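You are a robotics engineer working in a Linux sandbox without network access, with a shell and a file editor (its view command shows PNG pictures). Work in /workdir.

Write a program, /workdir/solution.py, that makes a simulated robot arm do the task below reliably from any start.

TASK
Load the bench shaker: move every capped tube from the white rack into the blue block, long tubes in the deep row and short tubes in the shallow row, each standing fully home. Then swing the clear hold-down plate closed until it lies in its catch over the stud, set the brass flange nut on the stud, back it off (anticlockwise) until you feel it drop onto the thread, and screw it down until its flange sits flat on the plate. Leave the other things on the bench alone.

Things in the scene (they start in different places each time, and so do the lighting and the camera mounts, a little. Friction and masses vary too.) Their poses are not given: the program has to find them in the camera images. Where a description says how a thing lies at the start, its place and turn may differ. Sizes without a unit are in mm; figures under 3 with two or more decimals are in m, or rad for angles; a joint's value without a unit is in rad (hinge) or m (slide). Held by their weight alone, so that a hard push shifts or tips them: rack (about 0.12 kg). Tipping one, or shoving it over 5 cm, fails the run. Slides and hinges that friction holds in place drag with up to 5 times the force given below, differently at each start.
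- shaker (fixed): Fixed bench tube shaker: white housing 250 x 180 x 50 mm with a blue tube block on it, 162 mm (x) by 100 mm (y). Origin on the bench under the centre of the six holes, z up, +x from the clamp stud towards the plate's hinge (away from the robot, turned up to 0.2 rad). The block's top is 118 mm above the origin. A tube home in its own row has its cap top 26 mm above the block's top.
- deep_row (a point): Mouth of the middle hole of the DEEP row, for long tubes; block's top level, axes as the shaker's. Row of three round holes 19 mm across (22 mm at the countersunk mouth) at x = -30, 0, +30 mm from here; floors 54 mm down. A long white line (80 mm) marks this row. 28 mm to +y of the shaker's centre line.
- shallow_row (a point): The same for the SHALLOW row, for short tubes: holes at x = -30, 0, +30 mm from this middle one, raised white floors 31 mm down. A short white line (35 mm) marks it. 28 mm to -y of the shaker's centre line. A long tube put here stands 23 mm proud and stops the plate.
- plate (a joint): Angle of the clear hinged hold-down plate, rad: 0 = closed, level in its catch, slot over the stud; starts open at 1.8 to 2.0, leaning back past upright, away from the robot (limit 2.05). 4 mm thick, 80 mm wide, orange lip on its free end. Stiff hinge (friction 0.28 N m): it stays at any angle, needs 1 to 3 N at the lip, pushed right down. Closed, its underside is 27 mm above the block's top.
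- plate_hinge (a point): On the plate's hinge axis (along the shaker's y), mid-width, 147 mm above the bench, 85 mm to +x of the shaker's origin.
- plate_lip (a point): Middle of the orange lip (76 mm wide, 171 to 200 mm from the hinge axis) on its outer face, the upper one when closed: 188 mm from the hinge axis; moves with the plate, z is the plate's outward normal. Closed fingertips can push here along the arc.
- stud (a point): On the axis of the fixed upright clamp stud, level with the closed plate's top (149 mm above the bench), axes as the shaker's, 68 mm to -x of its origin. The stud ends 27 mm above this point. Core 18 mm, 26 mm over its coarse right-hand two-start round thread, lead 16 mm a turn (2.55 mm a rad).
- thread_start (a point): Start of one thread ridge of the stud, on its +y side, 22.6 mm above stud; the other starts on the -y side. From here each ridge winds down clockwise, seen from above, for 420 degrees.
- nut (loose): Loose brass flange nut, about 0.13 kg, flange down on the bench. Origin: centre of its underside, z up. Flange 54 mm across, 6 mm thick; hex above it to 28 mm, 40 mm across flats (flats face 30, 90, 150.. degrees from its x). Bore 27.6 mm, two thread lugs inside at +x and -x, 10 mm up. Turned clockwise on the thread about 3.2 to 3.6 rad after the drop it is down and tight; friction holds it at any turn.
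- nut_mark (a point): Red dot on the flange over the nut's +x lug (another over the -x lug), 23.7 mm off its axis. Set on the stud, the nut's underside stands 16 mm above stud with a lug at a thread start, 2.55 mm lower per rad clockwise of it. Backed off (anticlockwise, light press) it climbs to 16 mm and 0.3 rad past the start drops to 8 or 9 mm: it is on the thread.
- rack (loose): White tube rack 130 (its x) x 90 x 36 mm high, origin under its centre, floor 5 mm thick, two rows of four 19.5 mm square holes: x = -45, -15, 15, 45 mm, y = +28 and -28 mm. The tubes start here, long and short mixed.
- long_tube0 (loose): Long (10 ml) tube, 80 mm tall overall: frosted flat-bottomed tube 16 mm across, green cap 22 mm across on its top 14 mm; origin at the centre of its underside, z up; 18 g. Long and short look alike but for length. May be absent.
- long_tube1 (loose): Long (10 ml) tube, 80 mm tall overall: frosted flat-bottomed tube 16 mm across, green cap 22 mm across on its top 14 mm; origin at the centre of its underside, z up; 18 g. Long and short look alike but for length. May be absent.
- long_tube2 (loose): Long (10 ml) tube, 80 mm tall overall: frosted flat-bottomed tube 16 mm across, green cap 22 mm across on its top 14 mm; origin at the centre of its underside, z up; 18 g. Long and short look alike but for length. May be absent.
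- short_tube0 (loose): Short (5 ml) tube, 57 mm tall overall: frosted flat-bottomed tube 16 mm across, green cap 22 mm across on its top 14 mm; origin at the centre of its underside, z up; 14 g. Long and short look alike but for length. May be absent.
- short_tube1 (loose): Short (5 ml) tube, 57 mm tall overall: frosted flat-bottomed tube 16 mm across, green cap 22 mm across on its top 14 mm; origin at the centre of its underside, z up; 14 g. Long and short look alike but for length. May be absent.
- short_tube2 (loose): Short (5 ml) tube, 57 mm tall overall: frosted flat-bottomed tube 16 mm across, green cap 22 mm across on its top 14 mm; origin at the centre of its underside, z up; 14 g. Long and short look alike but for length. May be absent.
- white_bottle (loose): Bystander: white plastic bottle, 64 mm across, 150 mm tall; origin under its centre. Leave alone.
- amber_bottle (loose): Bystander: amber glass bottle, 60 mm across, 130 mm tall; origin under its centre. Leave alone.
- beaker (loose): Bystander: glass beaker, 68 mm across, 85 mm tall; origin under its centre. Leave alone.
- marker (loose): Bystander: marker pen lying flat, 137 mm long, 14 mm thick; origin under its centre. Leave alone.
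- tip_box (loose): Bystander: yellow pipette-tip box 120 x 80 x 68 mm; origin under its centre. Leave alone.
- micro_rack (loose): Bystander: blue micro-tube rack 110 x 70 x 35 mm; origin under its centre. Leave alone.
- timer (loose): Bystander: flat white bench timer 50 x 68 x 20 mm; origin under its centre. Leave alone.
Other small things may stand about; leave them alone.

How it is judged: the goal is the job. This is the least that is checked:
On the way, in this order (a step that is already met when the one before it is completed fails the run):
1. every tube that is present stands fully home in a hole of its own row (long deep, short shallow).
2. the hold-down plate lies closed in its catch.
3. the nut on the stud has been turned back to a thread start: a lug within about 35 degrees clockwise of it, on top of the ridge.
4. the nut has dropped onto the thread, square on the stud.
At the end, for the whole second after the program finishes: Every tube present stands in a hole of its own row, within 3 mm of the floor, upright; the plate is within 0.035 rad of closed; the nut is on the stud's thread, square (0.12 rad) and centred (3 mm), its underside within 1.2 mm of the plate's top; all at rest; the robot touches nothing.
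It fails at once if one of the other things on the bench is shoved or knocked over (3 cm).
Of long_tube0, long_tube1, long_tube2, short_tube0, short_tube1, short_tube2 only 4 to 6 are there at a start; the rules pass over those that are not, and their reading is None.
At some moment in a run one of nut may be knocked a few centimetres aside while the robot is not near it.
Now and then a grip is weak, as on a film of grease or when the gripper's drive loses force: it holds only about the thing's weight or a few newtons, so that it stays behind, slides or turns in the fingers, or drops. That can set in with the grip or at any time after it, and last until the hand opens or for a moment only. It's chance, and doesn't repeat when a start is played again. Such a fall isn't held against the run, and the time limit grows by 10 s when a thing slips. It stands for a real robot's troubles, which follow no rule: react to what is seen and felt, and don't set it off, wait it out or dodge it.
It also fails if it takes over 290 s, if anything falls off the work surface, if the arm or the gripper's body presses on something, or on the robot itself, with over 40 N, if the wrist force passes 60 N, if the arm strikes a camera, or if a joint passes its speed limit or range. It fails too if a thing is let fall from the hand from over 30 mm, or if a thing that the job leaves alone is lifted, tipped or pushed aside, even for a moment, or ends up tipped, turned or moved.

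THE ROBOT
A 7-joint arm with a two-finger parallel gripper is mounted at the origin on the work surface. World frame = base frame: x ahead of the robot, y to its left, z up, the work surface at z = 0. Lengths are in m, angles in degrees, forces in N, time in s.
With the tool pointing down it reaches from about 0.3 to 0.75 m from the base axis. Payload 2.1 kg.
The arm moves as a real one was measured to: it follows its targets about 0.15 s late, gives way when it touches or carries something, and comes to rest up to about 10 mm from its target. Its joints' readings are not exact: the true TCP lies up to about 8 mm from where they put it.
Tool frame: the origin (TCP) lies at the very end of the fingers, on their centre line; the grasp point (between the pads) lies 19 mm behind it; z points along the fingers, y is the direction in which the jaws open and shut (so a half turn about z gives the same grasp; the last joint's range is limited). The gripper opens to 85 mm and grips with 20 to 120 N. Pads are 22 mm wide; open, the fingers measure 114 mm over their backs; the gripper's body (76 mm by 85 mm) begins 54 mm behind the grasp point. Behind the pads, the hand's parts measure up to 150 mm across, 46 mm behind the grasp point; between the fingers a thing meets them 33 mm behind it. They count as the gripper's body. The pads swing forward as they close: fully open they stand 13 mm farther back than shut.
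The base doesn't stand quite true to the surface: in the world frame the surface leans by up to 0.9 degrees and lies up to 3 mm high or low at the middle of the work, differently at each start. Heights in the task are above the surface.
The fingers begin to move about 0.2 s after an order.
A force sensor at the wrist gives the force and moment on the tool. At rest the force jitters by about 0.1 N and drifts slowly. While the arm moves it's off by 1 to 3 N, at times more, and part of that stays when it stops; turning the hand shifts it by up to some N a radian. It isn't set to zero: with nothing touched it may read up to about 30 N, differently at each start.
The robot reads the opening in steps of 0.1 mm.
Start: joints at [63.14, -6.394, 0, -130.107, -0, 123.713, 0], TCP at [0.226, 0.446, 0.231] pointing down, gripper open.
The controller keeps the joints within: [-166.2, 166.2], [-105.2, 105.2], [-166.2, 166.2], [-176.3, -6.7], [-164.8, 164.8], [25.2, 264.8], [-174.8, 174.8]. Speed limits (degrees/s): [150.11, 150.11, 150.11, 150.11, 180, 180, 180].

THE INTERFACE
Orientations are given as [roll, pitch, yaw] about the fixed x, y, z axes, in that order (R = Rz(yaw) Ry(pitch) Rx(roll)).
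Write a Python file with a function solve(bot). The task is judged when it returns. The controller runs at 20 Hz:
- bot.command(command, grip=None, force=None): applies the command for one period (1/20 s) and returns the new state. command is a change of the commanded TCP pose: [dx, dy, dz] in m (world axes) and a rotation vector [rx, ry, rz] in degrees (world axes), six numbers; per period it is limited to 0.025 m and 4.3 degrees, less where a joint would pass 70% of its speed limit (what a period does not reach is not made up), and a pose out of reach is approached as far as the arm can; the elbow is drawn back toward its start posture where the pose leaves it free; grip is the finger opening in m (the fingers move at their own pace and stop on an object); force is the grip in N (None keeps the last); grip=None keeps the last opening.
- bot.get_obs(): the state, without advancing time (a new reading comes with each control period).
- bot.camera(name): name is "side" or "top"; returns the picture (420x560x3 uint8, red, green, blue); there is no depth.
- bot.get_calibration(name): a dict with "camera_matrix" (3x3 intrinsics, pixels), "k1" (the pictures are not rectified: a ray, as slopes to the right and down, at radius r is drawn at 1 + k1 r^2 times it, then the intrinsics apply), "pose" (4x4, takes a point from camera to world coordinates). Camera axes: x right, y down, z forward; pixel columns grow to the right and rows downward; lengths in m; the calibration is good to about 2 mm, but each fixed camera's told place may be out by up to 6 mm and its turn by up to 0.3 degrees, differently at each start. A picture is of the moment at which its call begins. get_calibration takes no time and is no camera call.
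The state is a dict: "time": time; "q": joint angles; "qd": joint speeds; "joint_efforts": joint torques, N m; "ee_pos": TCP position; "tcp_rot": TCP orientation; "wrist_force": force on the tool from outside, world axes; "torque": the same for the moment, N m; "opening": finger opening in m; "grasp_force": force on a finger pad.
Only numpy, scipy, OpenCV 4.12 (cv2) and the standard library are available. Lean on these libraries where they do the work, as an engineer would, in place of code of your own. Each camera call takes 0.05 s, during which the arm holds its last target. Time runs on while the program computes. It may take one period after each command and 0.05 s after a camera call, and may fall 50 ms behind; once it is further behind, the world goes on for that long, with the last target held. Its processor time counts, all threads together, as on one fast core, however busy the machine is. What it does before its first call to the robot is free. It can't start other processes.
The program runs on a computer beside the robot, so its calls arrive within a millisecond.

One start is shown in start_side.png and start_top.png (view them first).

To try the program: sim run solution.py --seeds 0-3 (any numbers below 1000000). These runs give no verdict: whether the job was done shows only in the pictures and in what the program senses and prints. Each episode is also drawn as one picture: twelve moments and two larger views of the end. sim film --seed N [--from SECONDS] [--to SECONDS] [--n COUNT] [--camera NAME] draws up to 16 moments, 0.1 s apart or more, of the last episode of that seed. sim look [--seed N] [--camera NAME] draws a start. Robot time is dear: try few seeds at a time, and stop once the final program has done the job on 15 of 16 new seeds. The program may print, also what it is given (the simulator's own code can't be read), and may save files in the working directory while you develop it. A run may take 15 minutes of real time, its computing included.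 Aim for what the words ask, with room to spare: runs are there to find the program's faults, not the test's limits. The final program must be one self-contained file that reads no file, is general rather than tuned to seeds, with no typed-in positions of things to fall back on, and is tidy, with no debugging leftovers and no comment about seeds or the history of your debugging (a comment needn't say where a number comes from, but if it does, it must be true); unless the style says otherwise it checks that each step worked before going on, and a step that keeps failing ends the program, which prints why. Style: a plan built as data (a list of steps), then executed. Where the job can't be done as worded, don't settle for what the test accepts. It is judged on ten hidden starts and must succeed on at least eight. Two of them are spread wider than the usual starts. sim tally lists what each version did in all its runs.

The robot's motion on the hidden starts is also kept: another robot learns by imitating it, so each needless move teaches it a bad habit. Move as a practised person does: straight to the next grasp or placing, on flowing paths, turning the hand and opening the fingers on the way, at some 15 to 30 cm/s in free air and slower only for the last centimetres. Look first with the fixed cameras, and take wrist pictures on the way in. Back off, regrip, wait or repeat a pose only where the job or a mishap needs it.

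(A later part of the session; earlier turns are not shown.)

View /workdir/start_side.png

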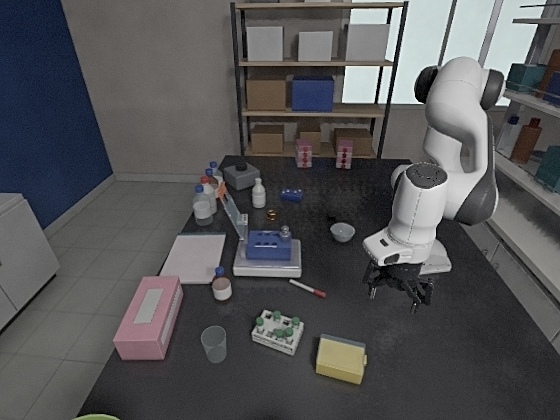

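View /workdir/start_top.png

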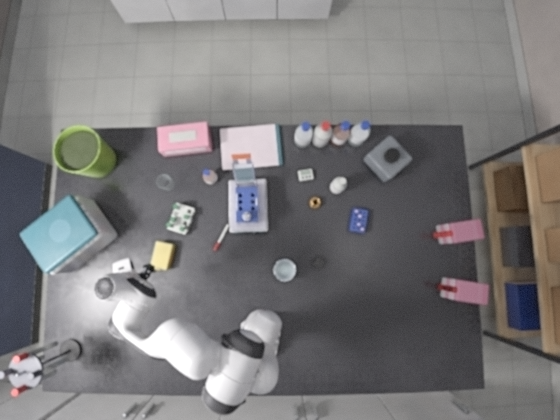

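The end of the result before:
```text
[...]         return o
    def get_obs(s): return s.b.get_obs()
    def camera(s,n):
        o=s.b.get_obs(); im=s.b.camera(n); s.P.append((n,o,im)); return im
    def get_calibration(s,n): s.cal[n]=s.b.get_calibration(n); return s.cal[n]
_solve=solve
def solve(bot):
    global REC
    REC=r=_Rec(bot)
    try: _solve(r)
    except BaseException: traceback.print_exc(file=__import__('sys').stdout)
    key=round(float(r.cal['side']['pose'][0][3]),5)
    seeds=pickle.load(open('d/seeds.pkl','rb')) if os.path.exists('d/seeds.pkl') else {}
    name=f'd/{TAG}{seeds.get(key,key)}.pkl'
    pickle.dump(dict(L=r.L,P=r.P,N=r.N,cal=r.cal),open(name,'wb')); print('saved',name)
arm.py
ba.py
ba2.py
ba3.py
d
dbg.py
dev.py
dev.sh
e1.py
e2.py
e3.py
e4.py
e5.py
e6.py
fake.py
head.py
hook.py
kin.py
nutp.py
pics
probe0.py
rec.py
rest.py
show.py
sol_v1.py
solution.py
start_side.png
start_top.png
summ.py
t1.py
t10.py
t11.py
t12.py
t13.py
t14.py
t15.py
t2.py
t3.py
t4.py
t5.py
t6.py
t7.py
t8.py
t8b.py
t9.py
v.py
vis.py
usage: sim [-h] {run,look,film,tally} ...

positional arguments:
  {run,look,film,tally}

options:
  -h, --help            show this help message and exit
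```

```bash
cd /workdir && sed -n 906,958p solution.py
```

```bash
cd /workdir && sed -n 1248,1700p solution.py; wc -l solution.py; ls pics | tail -20; cat summ.py
```

```text
    """What is known of the scene, and the actions that the plan is made of."""

    def __init__(self, bot):
        self.survey = Survey(bot)
        self.arm = Arm(bot, self.survey)
        self.first_images = self.clutter = None
        self.shaker_sightings = self.rack_sighting = self.nut_sighting = None
        self.racked = {}  # length of the tube in each filled hole of the rack
        self.seated = set()  # holes of the block whose tube is home
        self.lost = None  # length of a tube that is in neither
        self.plate = None  # hinge angle as last seen
        self.held = None  # function giving the underside of the thing in the hand, in the tool frame
        self.plate_closed = self.nut_on_stud = self.nut_tight = self.finished = False

    # -- looking

    def shaker(self, errors=None):
        return np.mean([self.survey.locate(sighting, errors) for sighting in self.shaker_sightings], axis=0)

    def on_shaker(self, point, errors=None):
        felt = (self.survey.errors if errors is None else errors)[Survey.SHAKER]
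        return place(self.shaker(errors), point) + felt

    def support(self, points):
        """Height of the bench, the rack or the shaker under each point."""
        shaker, rack = self.shaker(), self.survey.locate(self.rack_sighting)
        surfaces = [(rack, (-65, 65), 45, RACK_TOP), (shaker, (-135, 115), 90, DECK_TOP),
                    (shaker, (-92, 70), 50, BLOCK_TOP)]
        if self.plate_closed:
            surfaces.append((shaker, (-115, 85), 40, PLATE_TOP))
        height = np.zeros(np.shape(points)[:-1])
        for pose, (back, front), half_width, top in surfaces:
            x, y, _ = np.moveaxis((points - at_z(pose, 0)) @ rot_z(pose[2]), -1, 0) / MM
            height = np.where((back < x) & (x < front) & (np.abs(y) < half_width), top, height)
        return height

    def look_around(self):
        survey = self.survey
        side_image, _ = self.arm.picture("side")
        top_image, reading = self.arm.picture("top")
        side, top = survey.camera("side"), survey.camera("top")

        from_top = fit_shaker(top, top_image, rough_shaker(top, top_image))
        from_side = fit_shaker(side, side_image, from_top)
        self.shaker_sightings = [survey.sighting(side, from_side, BLOCK_TOP), survey.sighting(top, from_top, BLOCK_TOP)]
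        survey.same_thing(*self.shaker_sightings, (0.001, 0.0014))
        side, top = survey.camera("side"), survey.camera("top")

        rack = fit_rack(side, side_image, rough_rack(side, side_image, top, top_image), {})
        self.racked = tubes_in_rack(side, side_image, rack)
        if not self.racked or max(Counter(self.racked.values()).values()) > 3:
            raise Mishap("cannot make out the tubes in the rack")
        rack = fit_rack(side, side_image, rack, self.racked)
```

```text
        raise Mishap("the tube will not stand")

    def grip_stray(self, cap, axis, length):
        """Grip it by the cap, the fingers as near to its axis as there is room for. Returns their angle to it."""
        arm = self.arm
        tilt, heading = np.arccos(-axis[2]), np.arctan2(cap[1], cap[0])
        if tilt < 8 * DEG:
            ways = [(yaw, 0.0, 0.0, 0.3 * abs(yaw - self.shaker()[2])) for yaw in self.shaker()[2] + np.arange(-6, 7) * 15 * DEG]
        else:
            yaw = heading + wrap(np.arctan2(axis[1], axis[0]) - heading, np.pi)
            sign = np.sign(axis @ rot_z(yaw)[:, 0])
            ways = [(yaw, sign * lean, sign * (tilt - lean), 0.5 * (tilt - lean > 52 * DEG) + 0.1 * abs(lean - tilt / 2))
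                    for lean in np.arange(0, 46, 7.5) * DEG if tilt - lean < 100 * DEG]
        options = []
        for (yaw, lean, slant, dislike), depth, opening in product(ways, (0.012, 0.008, 0.004), (0.042, 0.032)):
            rot = hand_down(yaw, lean)
            tips = cap + depth * rot[:, 2] + 0.003 * abs(np.sin(2 * slant)) * axis
            if tilt > 60 * DEG:
                tips[2] = max(tips[2], cap[2] - CAP_WIDTH / 2 + 0.003 + PAD_HALF_WIDTH * abs(np.sin(lean)))
            cost = self.crowding([tips], [rot], opening)[0] + dislike - 10 * (depth + opening)
            options.append((cost, tips, rot, slant, opening))
        cost, tips, rot, slant, opening = min(options, key=lambda option: option[0])
        if cost > 6:
            raise Mishap("no room to grip the tube")
        near = tips - 0.05 * rot[:, 2]
        arm.travel([at_z(near, max(near[2] + 0.06, 0.22)), near], tips, rot, [0.25, 0.18, 0.05], [0.05, 0.02],
                   turning=(0.0, 0.6), grips=[(0, opening)])
        self.take_hold(lambda errors=None: cap + (length - CAP_HEIGHT / 2) * axis, (0.013, 0.028))
        return slant

    def set_aside(self, length, cap, slant):
        """Put the held tube on a free spot of the bench: upright if the grip allows, else lying.

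        cap is its cap's centre in the tool frame and slant the angle from the fingers to its axis.
        """
        arm = self.arm
        upright = abs(slant) < 56 * DEG
        lean = -slant if upright else np.sign(slant) * 87 * DEG - slant
        height = length - CAP_HEIGHT / 2 if upright else CAP_WIDTH / 2
        spots = [np.array([x, y, height]) for x in np.arange(0.38, 0.63, 0.04) for y in np.arange(0.04, 0.5, 0.04)]
        yaws = np.arctan2(arm.pos[1], arm.pos[0]) + np.arange(-90, 91, 45) * DEG
        spots, yaws = (np.array(column) for column in zip(*product(spots, yaws)))
        rots = np.array([hand_down(yaw, lean) for yaw in yaws])
        tips = spots - rots @ cap
        cost = self.crowding(tips, rots, 0.06) + np.linalg.norm(tips - arm.pos, axis=1)
        cost += 0.2 * np.abs(wrap(yaws - yaw_of(arm.rot)))
        if not upright:  # leave room for the slanting grip that comes next
            cost += self.crowding(spots + 0.004 * UP, [hand_down(yaw, np.sign(slant) * 45 * DEG) for yaw in yaws], 0.06)
        around = spots[:, None] * [1, 1, 0] + np.vstack([prism(0, 0, radius, [8], 12) for radius in (12, 35, 60, 80)])
        cost += 0.3 * np.maximum(self.support(around) > 0, self.clutter.hides(around)).sum(1)
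        goal, rot = tips[cost.argmin()], rots[cost.argmin()]

        high = max(arm.aim[2] + 0.03, 0.15 + (0.11 if self.support(arm.aim) > RACK_TOP else 0))
        arm.travel([at_z(arm.aim, high), at_z(goal, high)], goal + 0.014 * UP, rot, [0.15, 0.2, 0.12], [0.03, 0.03],
                   end_speed=0.02, turning=(0.25, 0.8))
        arm.tare()
        arm.sink([(goal[2] - 0.005, 0.015)], press=4.5)
        arm.relax()
        arm.release(0.05)
        arm.travel([], arm.aim - 0.05 * rot[:, 2], rot, [0.12])

    # -- plate

    @staticmethod
    def fingertips_on_plate(angle, lean):
        """Where the TCP is, in the shaker's axes, when the shut fingers bear on the lip."""
        if angle > np.pi / 2 - lean:  # the fingers' side hooks the edge
            corner = plate_point(angle, PLATE_LENGTH, 0.002) + 0.016 * np.array([np.sin(lean), 0, -np.cos(lean)])
        else:  # the fingers' end presses on the face
            corner = plate_point(angle, PLATE_LENGTH - np.interp(angle, [0.1, 0.9], [-0.002, 0.016]), 0.002)
        return corner + PAD_HALF_WIDTH * np.array([np.cos(lean), 0, np.sin(lean)])

    def close_plate(self):
        arm = self.arm
        if self.plate is None:
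            raise Mishap("cannot see the plate's lip")
        yaw, start = self.shaker()[2], max(self.plate + 0.06, 0.4)
        reach = np.linalg.norm(self.on_shaker(self.fingertips_on_plate(start, 0))[:2])
        most_lean = np.interp(reach, [0.66, 0.82, 0.9], [0, 28 * DEG, 40 * DEG])
        angles = np.linspace(start, 0.06, 120)
        leans = most_lean * smoothstep((angles - 0.3) / (start - 0.3))
        arc = self.on_shaker([self.fingertips_on_plate(*pair) for pair in zip(angles, leans)])

        edge = self.on_shaker(plate_point(self.plate, PLATE_LENGTH))
        over = max(edge[2], arc[0, 2]) + 0.03
        vias = [at_z(arm.aim, max(arm.aim[2], BLOCK_TOP + 0.08)), at_z(edge - 0.055 * rot_z(yaw)[:, 0], over),
                at_z(arc[0] + 0.004 * rot_z(yaw)[:, 0], over)]
        looks = [(-1.1, "side", self.check_block), (-0.8, "top", self.see_nut), (-0.5, "side", self.see_nut_turn)]
        arm.travel(vias, arc[0], hand_down(yaw, most_lean), [0.22, 0.26, 0.2, 0.12], [0.04, 0.045, 0.025],
                   turning=(0.25, 0.9), looks=looks, grips=[(0.7, 0.0)])

        arm.tare()
        limits = np.minimum(np.interp(angles, [0.06, 0.4], [0.05, 0.18]), np.interp(start - angles, [0.08, 0.25], [0.06, 0.18]))
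        arm.follow(Path(arc, limits, end_speed=0.03),
                   lambda _, passed: hand_down(yaw, np.interp(passed, np.linspace(0, 1, len(leans)), leans)))
        while not (arm.push[2] > 12 and arm.stalled()) and arm.aim[2] > PLATE_TOP - 0.025:
            rate = np.clip(3 * MM * (17 - arm.push[2]), 0.002, 0.03)
            arm.step(arm.aim - rate * PERIOD * UP, arm.aim_rot, np.r_[-rate * UP, 0, 0, 0], np.array([1, 1, 0, 1, 1, 1]))
        gap = arm.pos[2] - PLATE_TOP
        arm.relax()
        if not -0.004 < gap < 0.005:
            raise Mishap(f"the lip stopped {gap / MM:.0f} mm above its closed height")
        self.plate_closed = True

    def look_at_plate(self):
        if self.lost is None:
            self.see_plate(self.stand_back()[1], None)

    # -- nut

    def nut_underside(self, errors=None):
        return at_z(self.survey.locate(self.nut_sighting, errors), self.nut_sighting.height - 0.015)

    def fetch_nut(self):
        arm, survey = self.arm, self.survey
        arm.force = NUT_GRIP

        def goal():
            return self.nut_underside() + NUT_TIPS * UP

        if self.nut_sighting and np.linalg.norm((arm.aim - goal())[:2]) < 0.008:  # still over it from the last try
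            arm.release(NUT_OPENING)
            arm.travel([], goal, hand_down(yaw_of(arm.aim_rot)), [0.08])
        else:
            self.see_nut(*arm.picture("top"))
            if self.nut_sighting is None:
                raise Mishap("cannot see the nut")
            yaws = wrap(self.nut_sighting.yaw, np.pi / 3) + np.arange(-2, 2) * np.pi / 3
            rots = [hand_down(yaw) for yaw in yaws]
            cost = sum(self.crowding([goal()] * len(rots), rots, opening, goal()) for opening in (NUT_OPENING, 0.075))
            rot = rots[np.argmin(cost + 0.6 * np.abs(yaws - self.shaker()[2]))]
            high = max(arm.aim[2], 0.215, goal()[2] + 0.06)
            looks = [(t, "top", self.see_nut) for t in (0.6, 1.0)]
            looks += [(t, "top", survey.watch_wrist_cap) for t in (-1.2, -0.9, -0.6)]
            arm.travel([at_z(arm.aim, high), at_z(goal(), high - 0.015), goal() + 0.03 * UP], goal, rot,
                       [0.2, 0.28, 0.22, 0.07], [0.03, 0.06, 0.02], turning=(0.1, 0.65), looks=looks,
                       grips=[(0.5, NUT_OPENING)])
        self.take_hold(self.nut_underside, (0.036, 0.049))
        for turn in (18 * DEG, -36 * DEG):
            if arm.now.opening > 0.0408:  # on the corners, not the flats
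                arm.release(NUT_OPENING)
                arm.travel([], goal, hand_down(yaw_of(arm.rot) + turn), [0.05], turning=(0, 1))
                self.take_hold(self.nut_underside, (0.036, 0.049))

    def set_nut(self):
        arm, survey = self.arm, self.survey
        rot, origin = self.upright_rot(self.shaker()[2] - 10 * DEG), self.held_at()
        top = PLATE_TOP + STUD_HEIGHT

        def goal():
            return at_z(self.on_shaker(STUD), top + 0.008) - rot @ self.held()

        def watch():  # a weak grip will not do while the bench is still the nearer place
            if np.linalg.norm((arm.pos - origin)[:2]) < 0.04:
                self.put_back_if_weak(np.inf)

        high = goal()[2] + 0.036
        looks = [(-0.8, "top", survey.watch_wrist_cap), (-0.55, "side", survey.watch_wrist_rim)]
        arm.travel([at_z(arm.aim, high), at_z(goal(), high)], goal, rot, [0.25, 0.25, 0.08], [0.05, 0.026],
                   end_speed=0.025, turning=(0.3, 0.85), looks=looks, watch=watch)
        self.feel_for_seat(partial(self.on_shaker, STUD), [(PLATE_TOP + 0.005, 0.025)], top,
                           THREAD_CREST + 0.004, THREAD_CREST + 0.002)
        self.nut_on_stud = True

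    def find_nut_again(self):
        """After a mishap, get the hand empty and see where the nut is."""
        arm = self.arm
        if arm.hold:
            with suppress(Mishap):
                self.put_back(NUT_OPENING)
                return
        if self.held and self.held_at()[2] < self.nut_underside()[2] + 0.03:
            self.held = None  # it stayed where it was
            return
        self.held = self.nut_sighting = None
        side_image, top_image = self.stand_back()
        self.see_nut(top_image, arm.now)
        if self.nut_sighting and self.nut_sighting.height > PLATE_TOP:
            seen = self.survey.camera("top").at_height(self.nut_sighting.pixel, THREAD_CREST + 0.012)
            self.nut_on_stud = np.linalg.norm((seen - self.on_shaker(STUD))[:2]) < 0.006
        self.see_nut_turn(side_image, arm.now)

    def regrip_nut(self, turn, height):
        """Open, turn the hand and close again on the nut, whose underside is at about this height on the stud."""
        arm = self.arm
        centre = at_z(self.on_shaker(STUD), height)
        goal, rot = centre + NUT_TIPS * UP, hand_down(yaw_of(arm.rot) + turn)
        arm.relax()
        arm.release(NUT_OPENING)
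        far = np.linalg.norm((goal - arm.aim)[:2]) > 0.008
        arm.travel([at_z(goal, 0.24)] * far, goal, rot, [0.25] * far + [0.07], [0.04], turning=(0, 1))
        self.take_hold(lambda errors=None: centre, (0.036, 0.049))

    def wrist_room(self, direction):
        """How far the hand can still turn; anticlockwise (+1) runs the last joint down."""
        lagging = direction * wrap(yaw_of(self.arm.aim_rot) - yaw_of(self.arm.rot))
        return 172 * DEG + direction * self.arm.now.q[6] - lagging

    def twist_nut(self, rate, press, falling=False):
        """One period of turning the nut about the stud, riding its thread with a light press."""
        arm, turn = self.arm, rot_z(rate * PERIOD)
        axis = arm.aim + arm.aim_rot @ self.held()
        rise = -0.022 if falling else THREAD_LEAD * rate
        climb = rise + (not falling) * np.clip(3 * MM * (arm.push[2] - press), -0.02, 0.02)
        arm.step(axis + turn @ (arm.aim - axis) + climb * PERIOD * UP, turn @ arm.aim_rot,
                 np.array([0, 0, rise, 0, 0, rate]), np.array([0, 0, 0, 0.5, 0.5, 0]))

    def back_off_nut(self):
        """Turn anticlockwise until the nut, having climbed the ridge, drops off its end."""
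        arm = self.arm
        crest, turned, rate = -np.inf, 0.0, 0.0
        while turned < 2.5 * np.pi:
            cramped = self.wrist_room(1) < 2 * DEG
            if cramped or arm.weakened or arm.hold is None:
                sure = arm.hold and not arm.weakened
                self.regrip_nut(-60 * DEG * cramped, self.held_at()[2] if sure else THREAD_CREST - 0.003)
                crest, rate = crest if sure else -np.inf, 0.0
            height = self.held_at()[2]
            crest = max(crest, height) if rate > 0.5 else crest
            falling = arm.push[2] < 2
            if crest - height > 0.0045 and not falling:
                underside = self.held() + (crest - THREAD_CREST) * UP
                self.held = lambda errors=None: underside
                return
            wanted = (not falling) * min(60 * DEG, 5 * self.wrist_room(1))
            rate += np.clip(wanted - rate, -0.25, 0.25)
            self.twist_nut(rate, 6.0, falling)
            turned += rate * PERIOD
        raise Mishap("the nut does not drop onto the thread")

    def screw_down_nut(self):
        """Turn clockwise until the flange is down on the plate and the nut is felt to tighten."""
        arm = self.arm
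        start = self.held_at()[2]
        down = (start - PLATE_TOP) / THREAD_LEAD  # the turn that brings the flange to the plate
        turned, rate, torques = 0.0, 0.0, deque(maxlen=16)
        while turned < down + 2.2:
            cramped = self.wrist_room(-1) < 2 * DEG
            if cramped or arm.weakened:
                turn = cramped * (60 if turned > down else 120) * DEG
                self.regrip_nut(turn, max(PLATE_TOP, start - THREAD_LEAD * turned))
                rate = 0.0
                torques.clear()
            torques.append(arm.now.torque[2])
            if torques[-1] - min(torques) > (0.25 if turned > down - 0.5 else 0.6):
                break
            wanted = min(np.interp(turned - down, [0.3, 0.8], [Arm.TURN_SPEED, 40 * DEG]), 5 * self.wrist_room(-1))
            rate += np.clip(wanted - rate, -0.5, 0.25)
            self.twist_nut(-rate, 4.0)
            turned += rate * PERIOD
        else:
            raise Mishap("the nut does not tighten")
        gap = self.held_at()[2] - PLATE_TOP
        if gap > 0.003 or turned < down - 0.5:
            raise Mishap(f"the nut binds {gap / MM:.1f} mm above the plate")
        self.nut_tight = True

    def withdraw(self):
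        arm = self.arm
        arm.relax()
        arm.release(NUT_OPENING)
        arm.travel([], arm.aim + 0.07 * UP, arm.aim_rot, [0.2])
        self.finished = True


# ---------------------------------------------------------------- the plan

# A step's actions are run in turn; after a mishap, recover() makes ready for the next try.
Step = namedtuple("Step", "name actions done recover tries", defaults=(lambda: None, 4))


def make_plan(job):
    tubes = Counter(job.racked.values())
    plan = [Step(f"move {kind} tube {number}", [partial(job.fetch_tube, length), partial(job.seat_tube, length)],
                 lambda length=length, number=number: job.count_home(length) >= number, job.let_go_of_tube, 6)
            for length, kind in ((LONG, "long"), (SHORT, "short")) for number in range(1, tubes[length] + 1)]
    return plan + [
        Step("close the plate", [job.close_plate], lambda: job.plate_closed, job.look_at_plate),
        Step("set the nut on the stud", [job.fetch_nut, job.set_nut], lambda: job.nut_on_stud, job.find_nut_again, 6),
        Step("screw the nut down", [job.back_off_nut, job.screw_down_nut], lambda: job.nut_tight, tries=3),
        Step("withdraw", [job.withdraw], lambda: job.finished)]


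def execute(plan):
    """Always work on the first step that is not done. Says whether all got done."""
    tries = Counter()
    while step := next((step for step in plan if not step.done()), None):
        if tries[step.name] == step.tries:
            print(f"Giving up: could not {step.name} in {step.tries} tries.")
            return False
        tries[step.name] += 1
        try:
            for action in step.actions:
                action()
        except Mishap as mishap:
            print(f"{step.name}: {mishap}")
            try:
                step.recover()
            except Mishap as further:
                print(f"{step.name}, recovering: {further}")
    return True


def solve(bot):
    job = Job(bot)
    look = Step("find the things", [job.look_around], lambda: job.clutter is not None)
    if execute([look]) and execute(make_plan(job)):
        print("The shaker is loaded and clamped.")
1555 solution.py
film_37_6.png
film_39_4.png
film_39_5.png
film_43_2.png
film_43_3.png
film_43_4.png
film_43_5.png
film_47_1.png
film_47_2.png
film_47_3.png
film_47_4.png
film_53_10.png
film_53_5.png
film_53_6.png
film_53_7.png
film_53_8.png
film_53_9.png
look_1.png
part_0_0.png
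part_1_0.png
from v import *
import sys,glob,os
fs=sorted(glob.glob('d/run*.pkl'),key=os.path.getmtime)[-int(sys.argv[1]):]
for f in fs:
    D=pickle.load(open(f,'rb')); N=D['N']; L=D['L']; print(f,round(L[-1]['time'],1))
    sq=np.array([l['grasp_force'] for l in L]); t=np.array([l['time'] for l in L])
    for n in N:
        if n[0] in('take_hold',):
            s=[]
            for l in L:
                if l['time']>n[2]:
                    if l['grip']: break
                    s.append(l)
            w=[l for l in s if l['grasp_force']<.7*s[0]['grasp_force']] if s else []
            print('\n  %.1f hold'%n[2],n[4][0],n[4][1][0],n[4][2],('WEAK +%.2f for %.2f sq %.1f'%(w[0]['time']-n[2],len(w)*.05,np.median([l['grasp_force'] for l in w])) if w else ''),end=' | ')
        elif n[0]=='sink': print('s',n[4][1][2],end=' ')
        elif n[0] in ('feel_for_seat','close_plate','back_off_nut','screw_down_nut','wiggle','MISHAP','regrip_nut','put_back','set_aside','grip_stray','fetch_nut'): print(n[0],n[4],end=' ')
    print()
```

```bash
cd /workdir && ls -t pics | head; python3 summ.py 6
```

View /workdir/pics/film_53_6.png

```text
film_53_10.png
film_53_9.png
film_53_8.png
film_53_7.png
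film_53_6.png
film_53_5.png
film_47_4.png
film_47_3.png
film_47_2.png
film_47_1.png
d/run7.pkl 55.5

  2.9 hold 19.8 -0.2 0.3  | s 3.7 feel_for_seat (True, [1.4, 26.3, 63.9]) 
  9.6 hold 19.8 0.9 1.4  | s 4.6 feel_for_seat (True, [31.6, 26.9, 64.6]) 
  16.7 hold 19.8 1.2 1.0  | s 5.9 feel_for_seat (True, [0.5, -28.5, 86.8]) 
  23.2 hold 19.8 0.7 0.7  | s 5.9 feel_for_seat (True, [30.5, -29.1, 86.6]) 
  29.9 hold 19.8 1.1 1.2  | s 4.2 feel_for_seat (True, [-30.0, -28.4, 86.6]) close_plate [-106.1, -0.8, 149.5] 
  43.8 hold 39.9 -0.5 -0.4  | fetch_nut -12 s 8.0 feel_for_seat (True, [-69.5, 0.8, 160.8]) back_off_nut ([-67.3, -0.3, 157.8], 115) screw_down_nut ([-67.3, 2.2, 149.3], -136) 
d/run5.pkl 57.5

  2.9 hold 19.8 -0.1 0.0  | s 6.5 wiggle True s 6.7 feel_for_seat (True, [1.3, 24.9, 63.7]) 
  10.2 hold 19.8 0.3 1.1  | s 5.1 feel_for_seat (True, [29.8, 26.3, 63.7]) 
  17.0 hold 19.8 0.3 0.2  | s 4.6 feel_for_seat (True, [0.1, -29.4, 86.9]) 
  23.8 hold 19.8 0.1 -0.1 WEAK +0.20 for 0.55 sq 0.3 | MISHAP ('the grip is weak',) s -0.2 put_back None 
  25.7 hold 19.8 -3.2 1.2 WEAK +0.40 for 1.35 sq 4.5 | MISHAP ('the grip is weak',) s -0.3 put_back None 
  28.6 hold 19.8 -2.4 1.6  | s 6.0 wiggle True s 6.0 s 9.0 s 9.6 feel_for_seat (True, [28.7, -26.5, 87.0]) close_plate [-107.7, -3.5, 150.1] 
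  45.8 hold 38.4 -0.1 -0.1  | fetch_nut -1 s 8.8 feel_for_seat (True, [-69.4, 1.2, 159.7]) back_off_nut ([-67.6, -1.0, 157.6], 103) screw_down_nut ([-67.0, 1.8, 149.3], -145) 
d/run6.pkl 64.4

  3.2 hold 19.8 -0.2 -0.2  | s 7.3 wiggle True s 3.6 feel_for_seat (True, [2.4, 25.5, 64.5]) 
  10.3 hold 19.8 -0.4 0.6  | s 7.5 feel_for_seat (True, [30.6, 27.3, 63.7]) 
  16.9 hold 19.8 -0.7 0.8  | s 4.1 feel_for_seat (True, [-28.6, 27.6, 64.5]) 
  23.4 hold 19.8 -0.3 0.6  | s 3.2 feel_for_seat (True, [1.0, -28.4, 86.1]) 
  30.0 hold 19.8 -0.3 0.9  | s 3.8 feel_for_seat (True, [30.9, -28.0, 86.5]) 
  36.9 hold 19.8 0.6 1.1 WEAK +2.45 for 0.20 sq 3.4 | s 3.8 feel_for_seat (True, [-29.2, -27.7, 90.8]) close_plate [-107.6, -0.1, 151.2] 
  50.2 hold 42.0 0.2 -0.3  | 
  51.6 hold 38.6 -0.1 -1.5  | fetch_nut 73 s 6.5 feel_for_seat (True, [-68.9, 1.8, 156.7]) back_off_nut ([-65.9, 2.0, 157.5], 168) screw_down_nut ([-67.9, 3.6, 149.0], -80) 
d/run8.pkl 58.4

  2.9 hold 19.8 -0.1 0.2  | s 3.8 feel_for_seat (True, [1.1, 27.4, 64.9]) 
  9.8 hold 19.8 -0.0 1.1  | s 9.0 feel_for_seat (True, [30.6, 27.1, 64.1]) 
  16.7 hold 19.8 -0.1 0.7  | s 6.4 feel_for_seat (True, [-29.0, 25.7, 64.6]) 
  23.6 hold 19.8 -0.5 -0.1  | s 4.4 feel_for_seat (True, [0.8, -29.7, 87.4]) 
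  30.9 hold 19.8 0.3 0.7  | s 4.2 feel_for_seat (True, [30.9, -29.1, 86.9]) close_plate [-108.8, 0.1, 149.3] 
  44.8 hold 42.7 0.5 -0.4  | 
  46.2 hold 39.5 0.1 -1.2  | fetch_nut 93 s 6.1 feel_for_seat (True, [-67.3, 1.2, 159.5]) back_off_nut ([-67.0, 1.1, 157.4], 103) screw_down_nut ([-67.3, 0.4, 149.0], -149) 
d/run10.pkl 53.1

  2.9 hold 19.8 -0.0 0.1  | s 7.6 wiggle True s 4.7 feel_for_seat (True, [1.9, 25.9, 63.6]) 
  10.8 hold 19.8 1.8 1.8  | s 5.1 feel_for_seat (True, [30.9, 26.0, 63.9]) 
  18.3 hold 19.8 2.4 1.0  | s 4.5 feel_for_seat (True, [0.6, -28.2, 86.7]) 
  25.9 hold 19.8 1.9 1.2  | s 4.3 feel_for_seat (True, [30.6, -29.4, 87.1]) close_plate [-107.6, -1.1, 150.1] 
  40.1 hold 38.7 -0.0 0.1  | fetch_nut -50 s 4.8 feel_for_seat (True, [-69.4, 1.1, 156.4]) back_off_nut ([-64.9, -0.2, 157.6], 172) screw_down_nut ([-67.6, 2.7, 149.0], -82) 
d/run9.pkl 65.5

  2.8 hold 19.8 0.1 0.2  | s 3.9 feel_for_seat (True, [0.8, 27.0, 64.9]) 
  10.0 hold 19.8 0.8 1.3  | s 5.5 feel_for_seat (True, [30.4, 26.8, 64.1]) 
  17.3 hold 19.8 -0.5 0.5  | s 5.4 wiggle True s 4.4 feel_for_seat (True, [-30.1, 26.3, 65.3]) 
  24.8 hold 19.8 -0.4 0.5  | s 4.5 feel_for_seat (True, [0.2, -29.0, 87.2]) 
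  32.0 hold 19.8 0.2 0.9  | s 4.0 feel_for_seat (True, [30.0, -28.4, 86.8]) 
  39.3 hold 19.8 0.4 1.0  | s 3.8 feel_for_seat (True, [-30.0, -29.3, 87.2]) close_plate [-109.1, 2.6, 150.2] 
  53.0 hold 40.2 0.4 -0.8  | fetch_nut 50 s 3.2 feel_for_seat (True, [-68.2, 0.6, 157.1]) back_off_nut ([-68.3, 0.5, 157.7], 160) screw_down_nut ([-69.0, 2.2, 148.8], -102)
```

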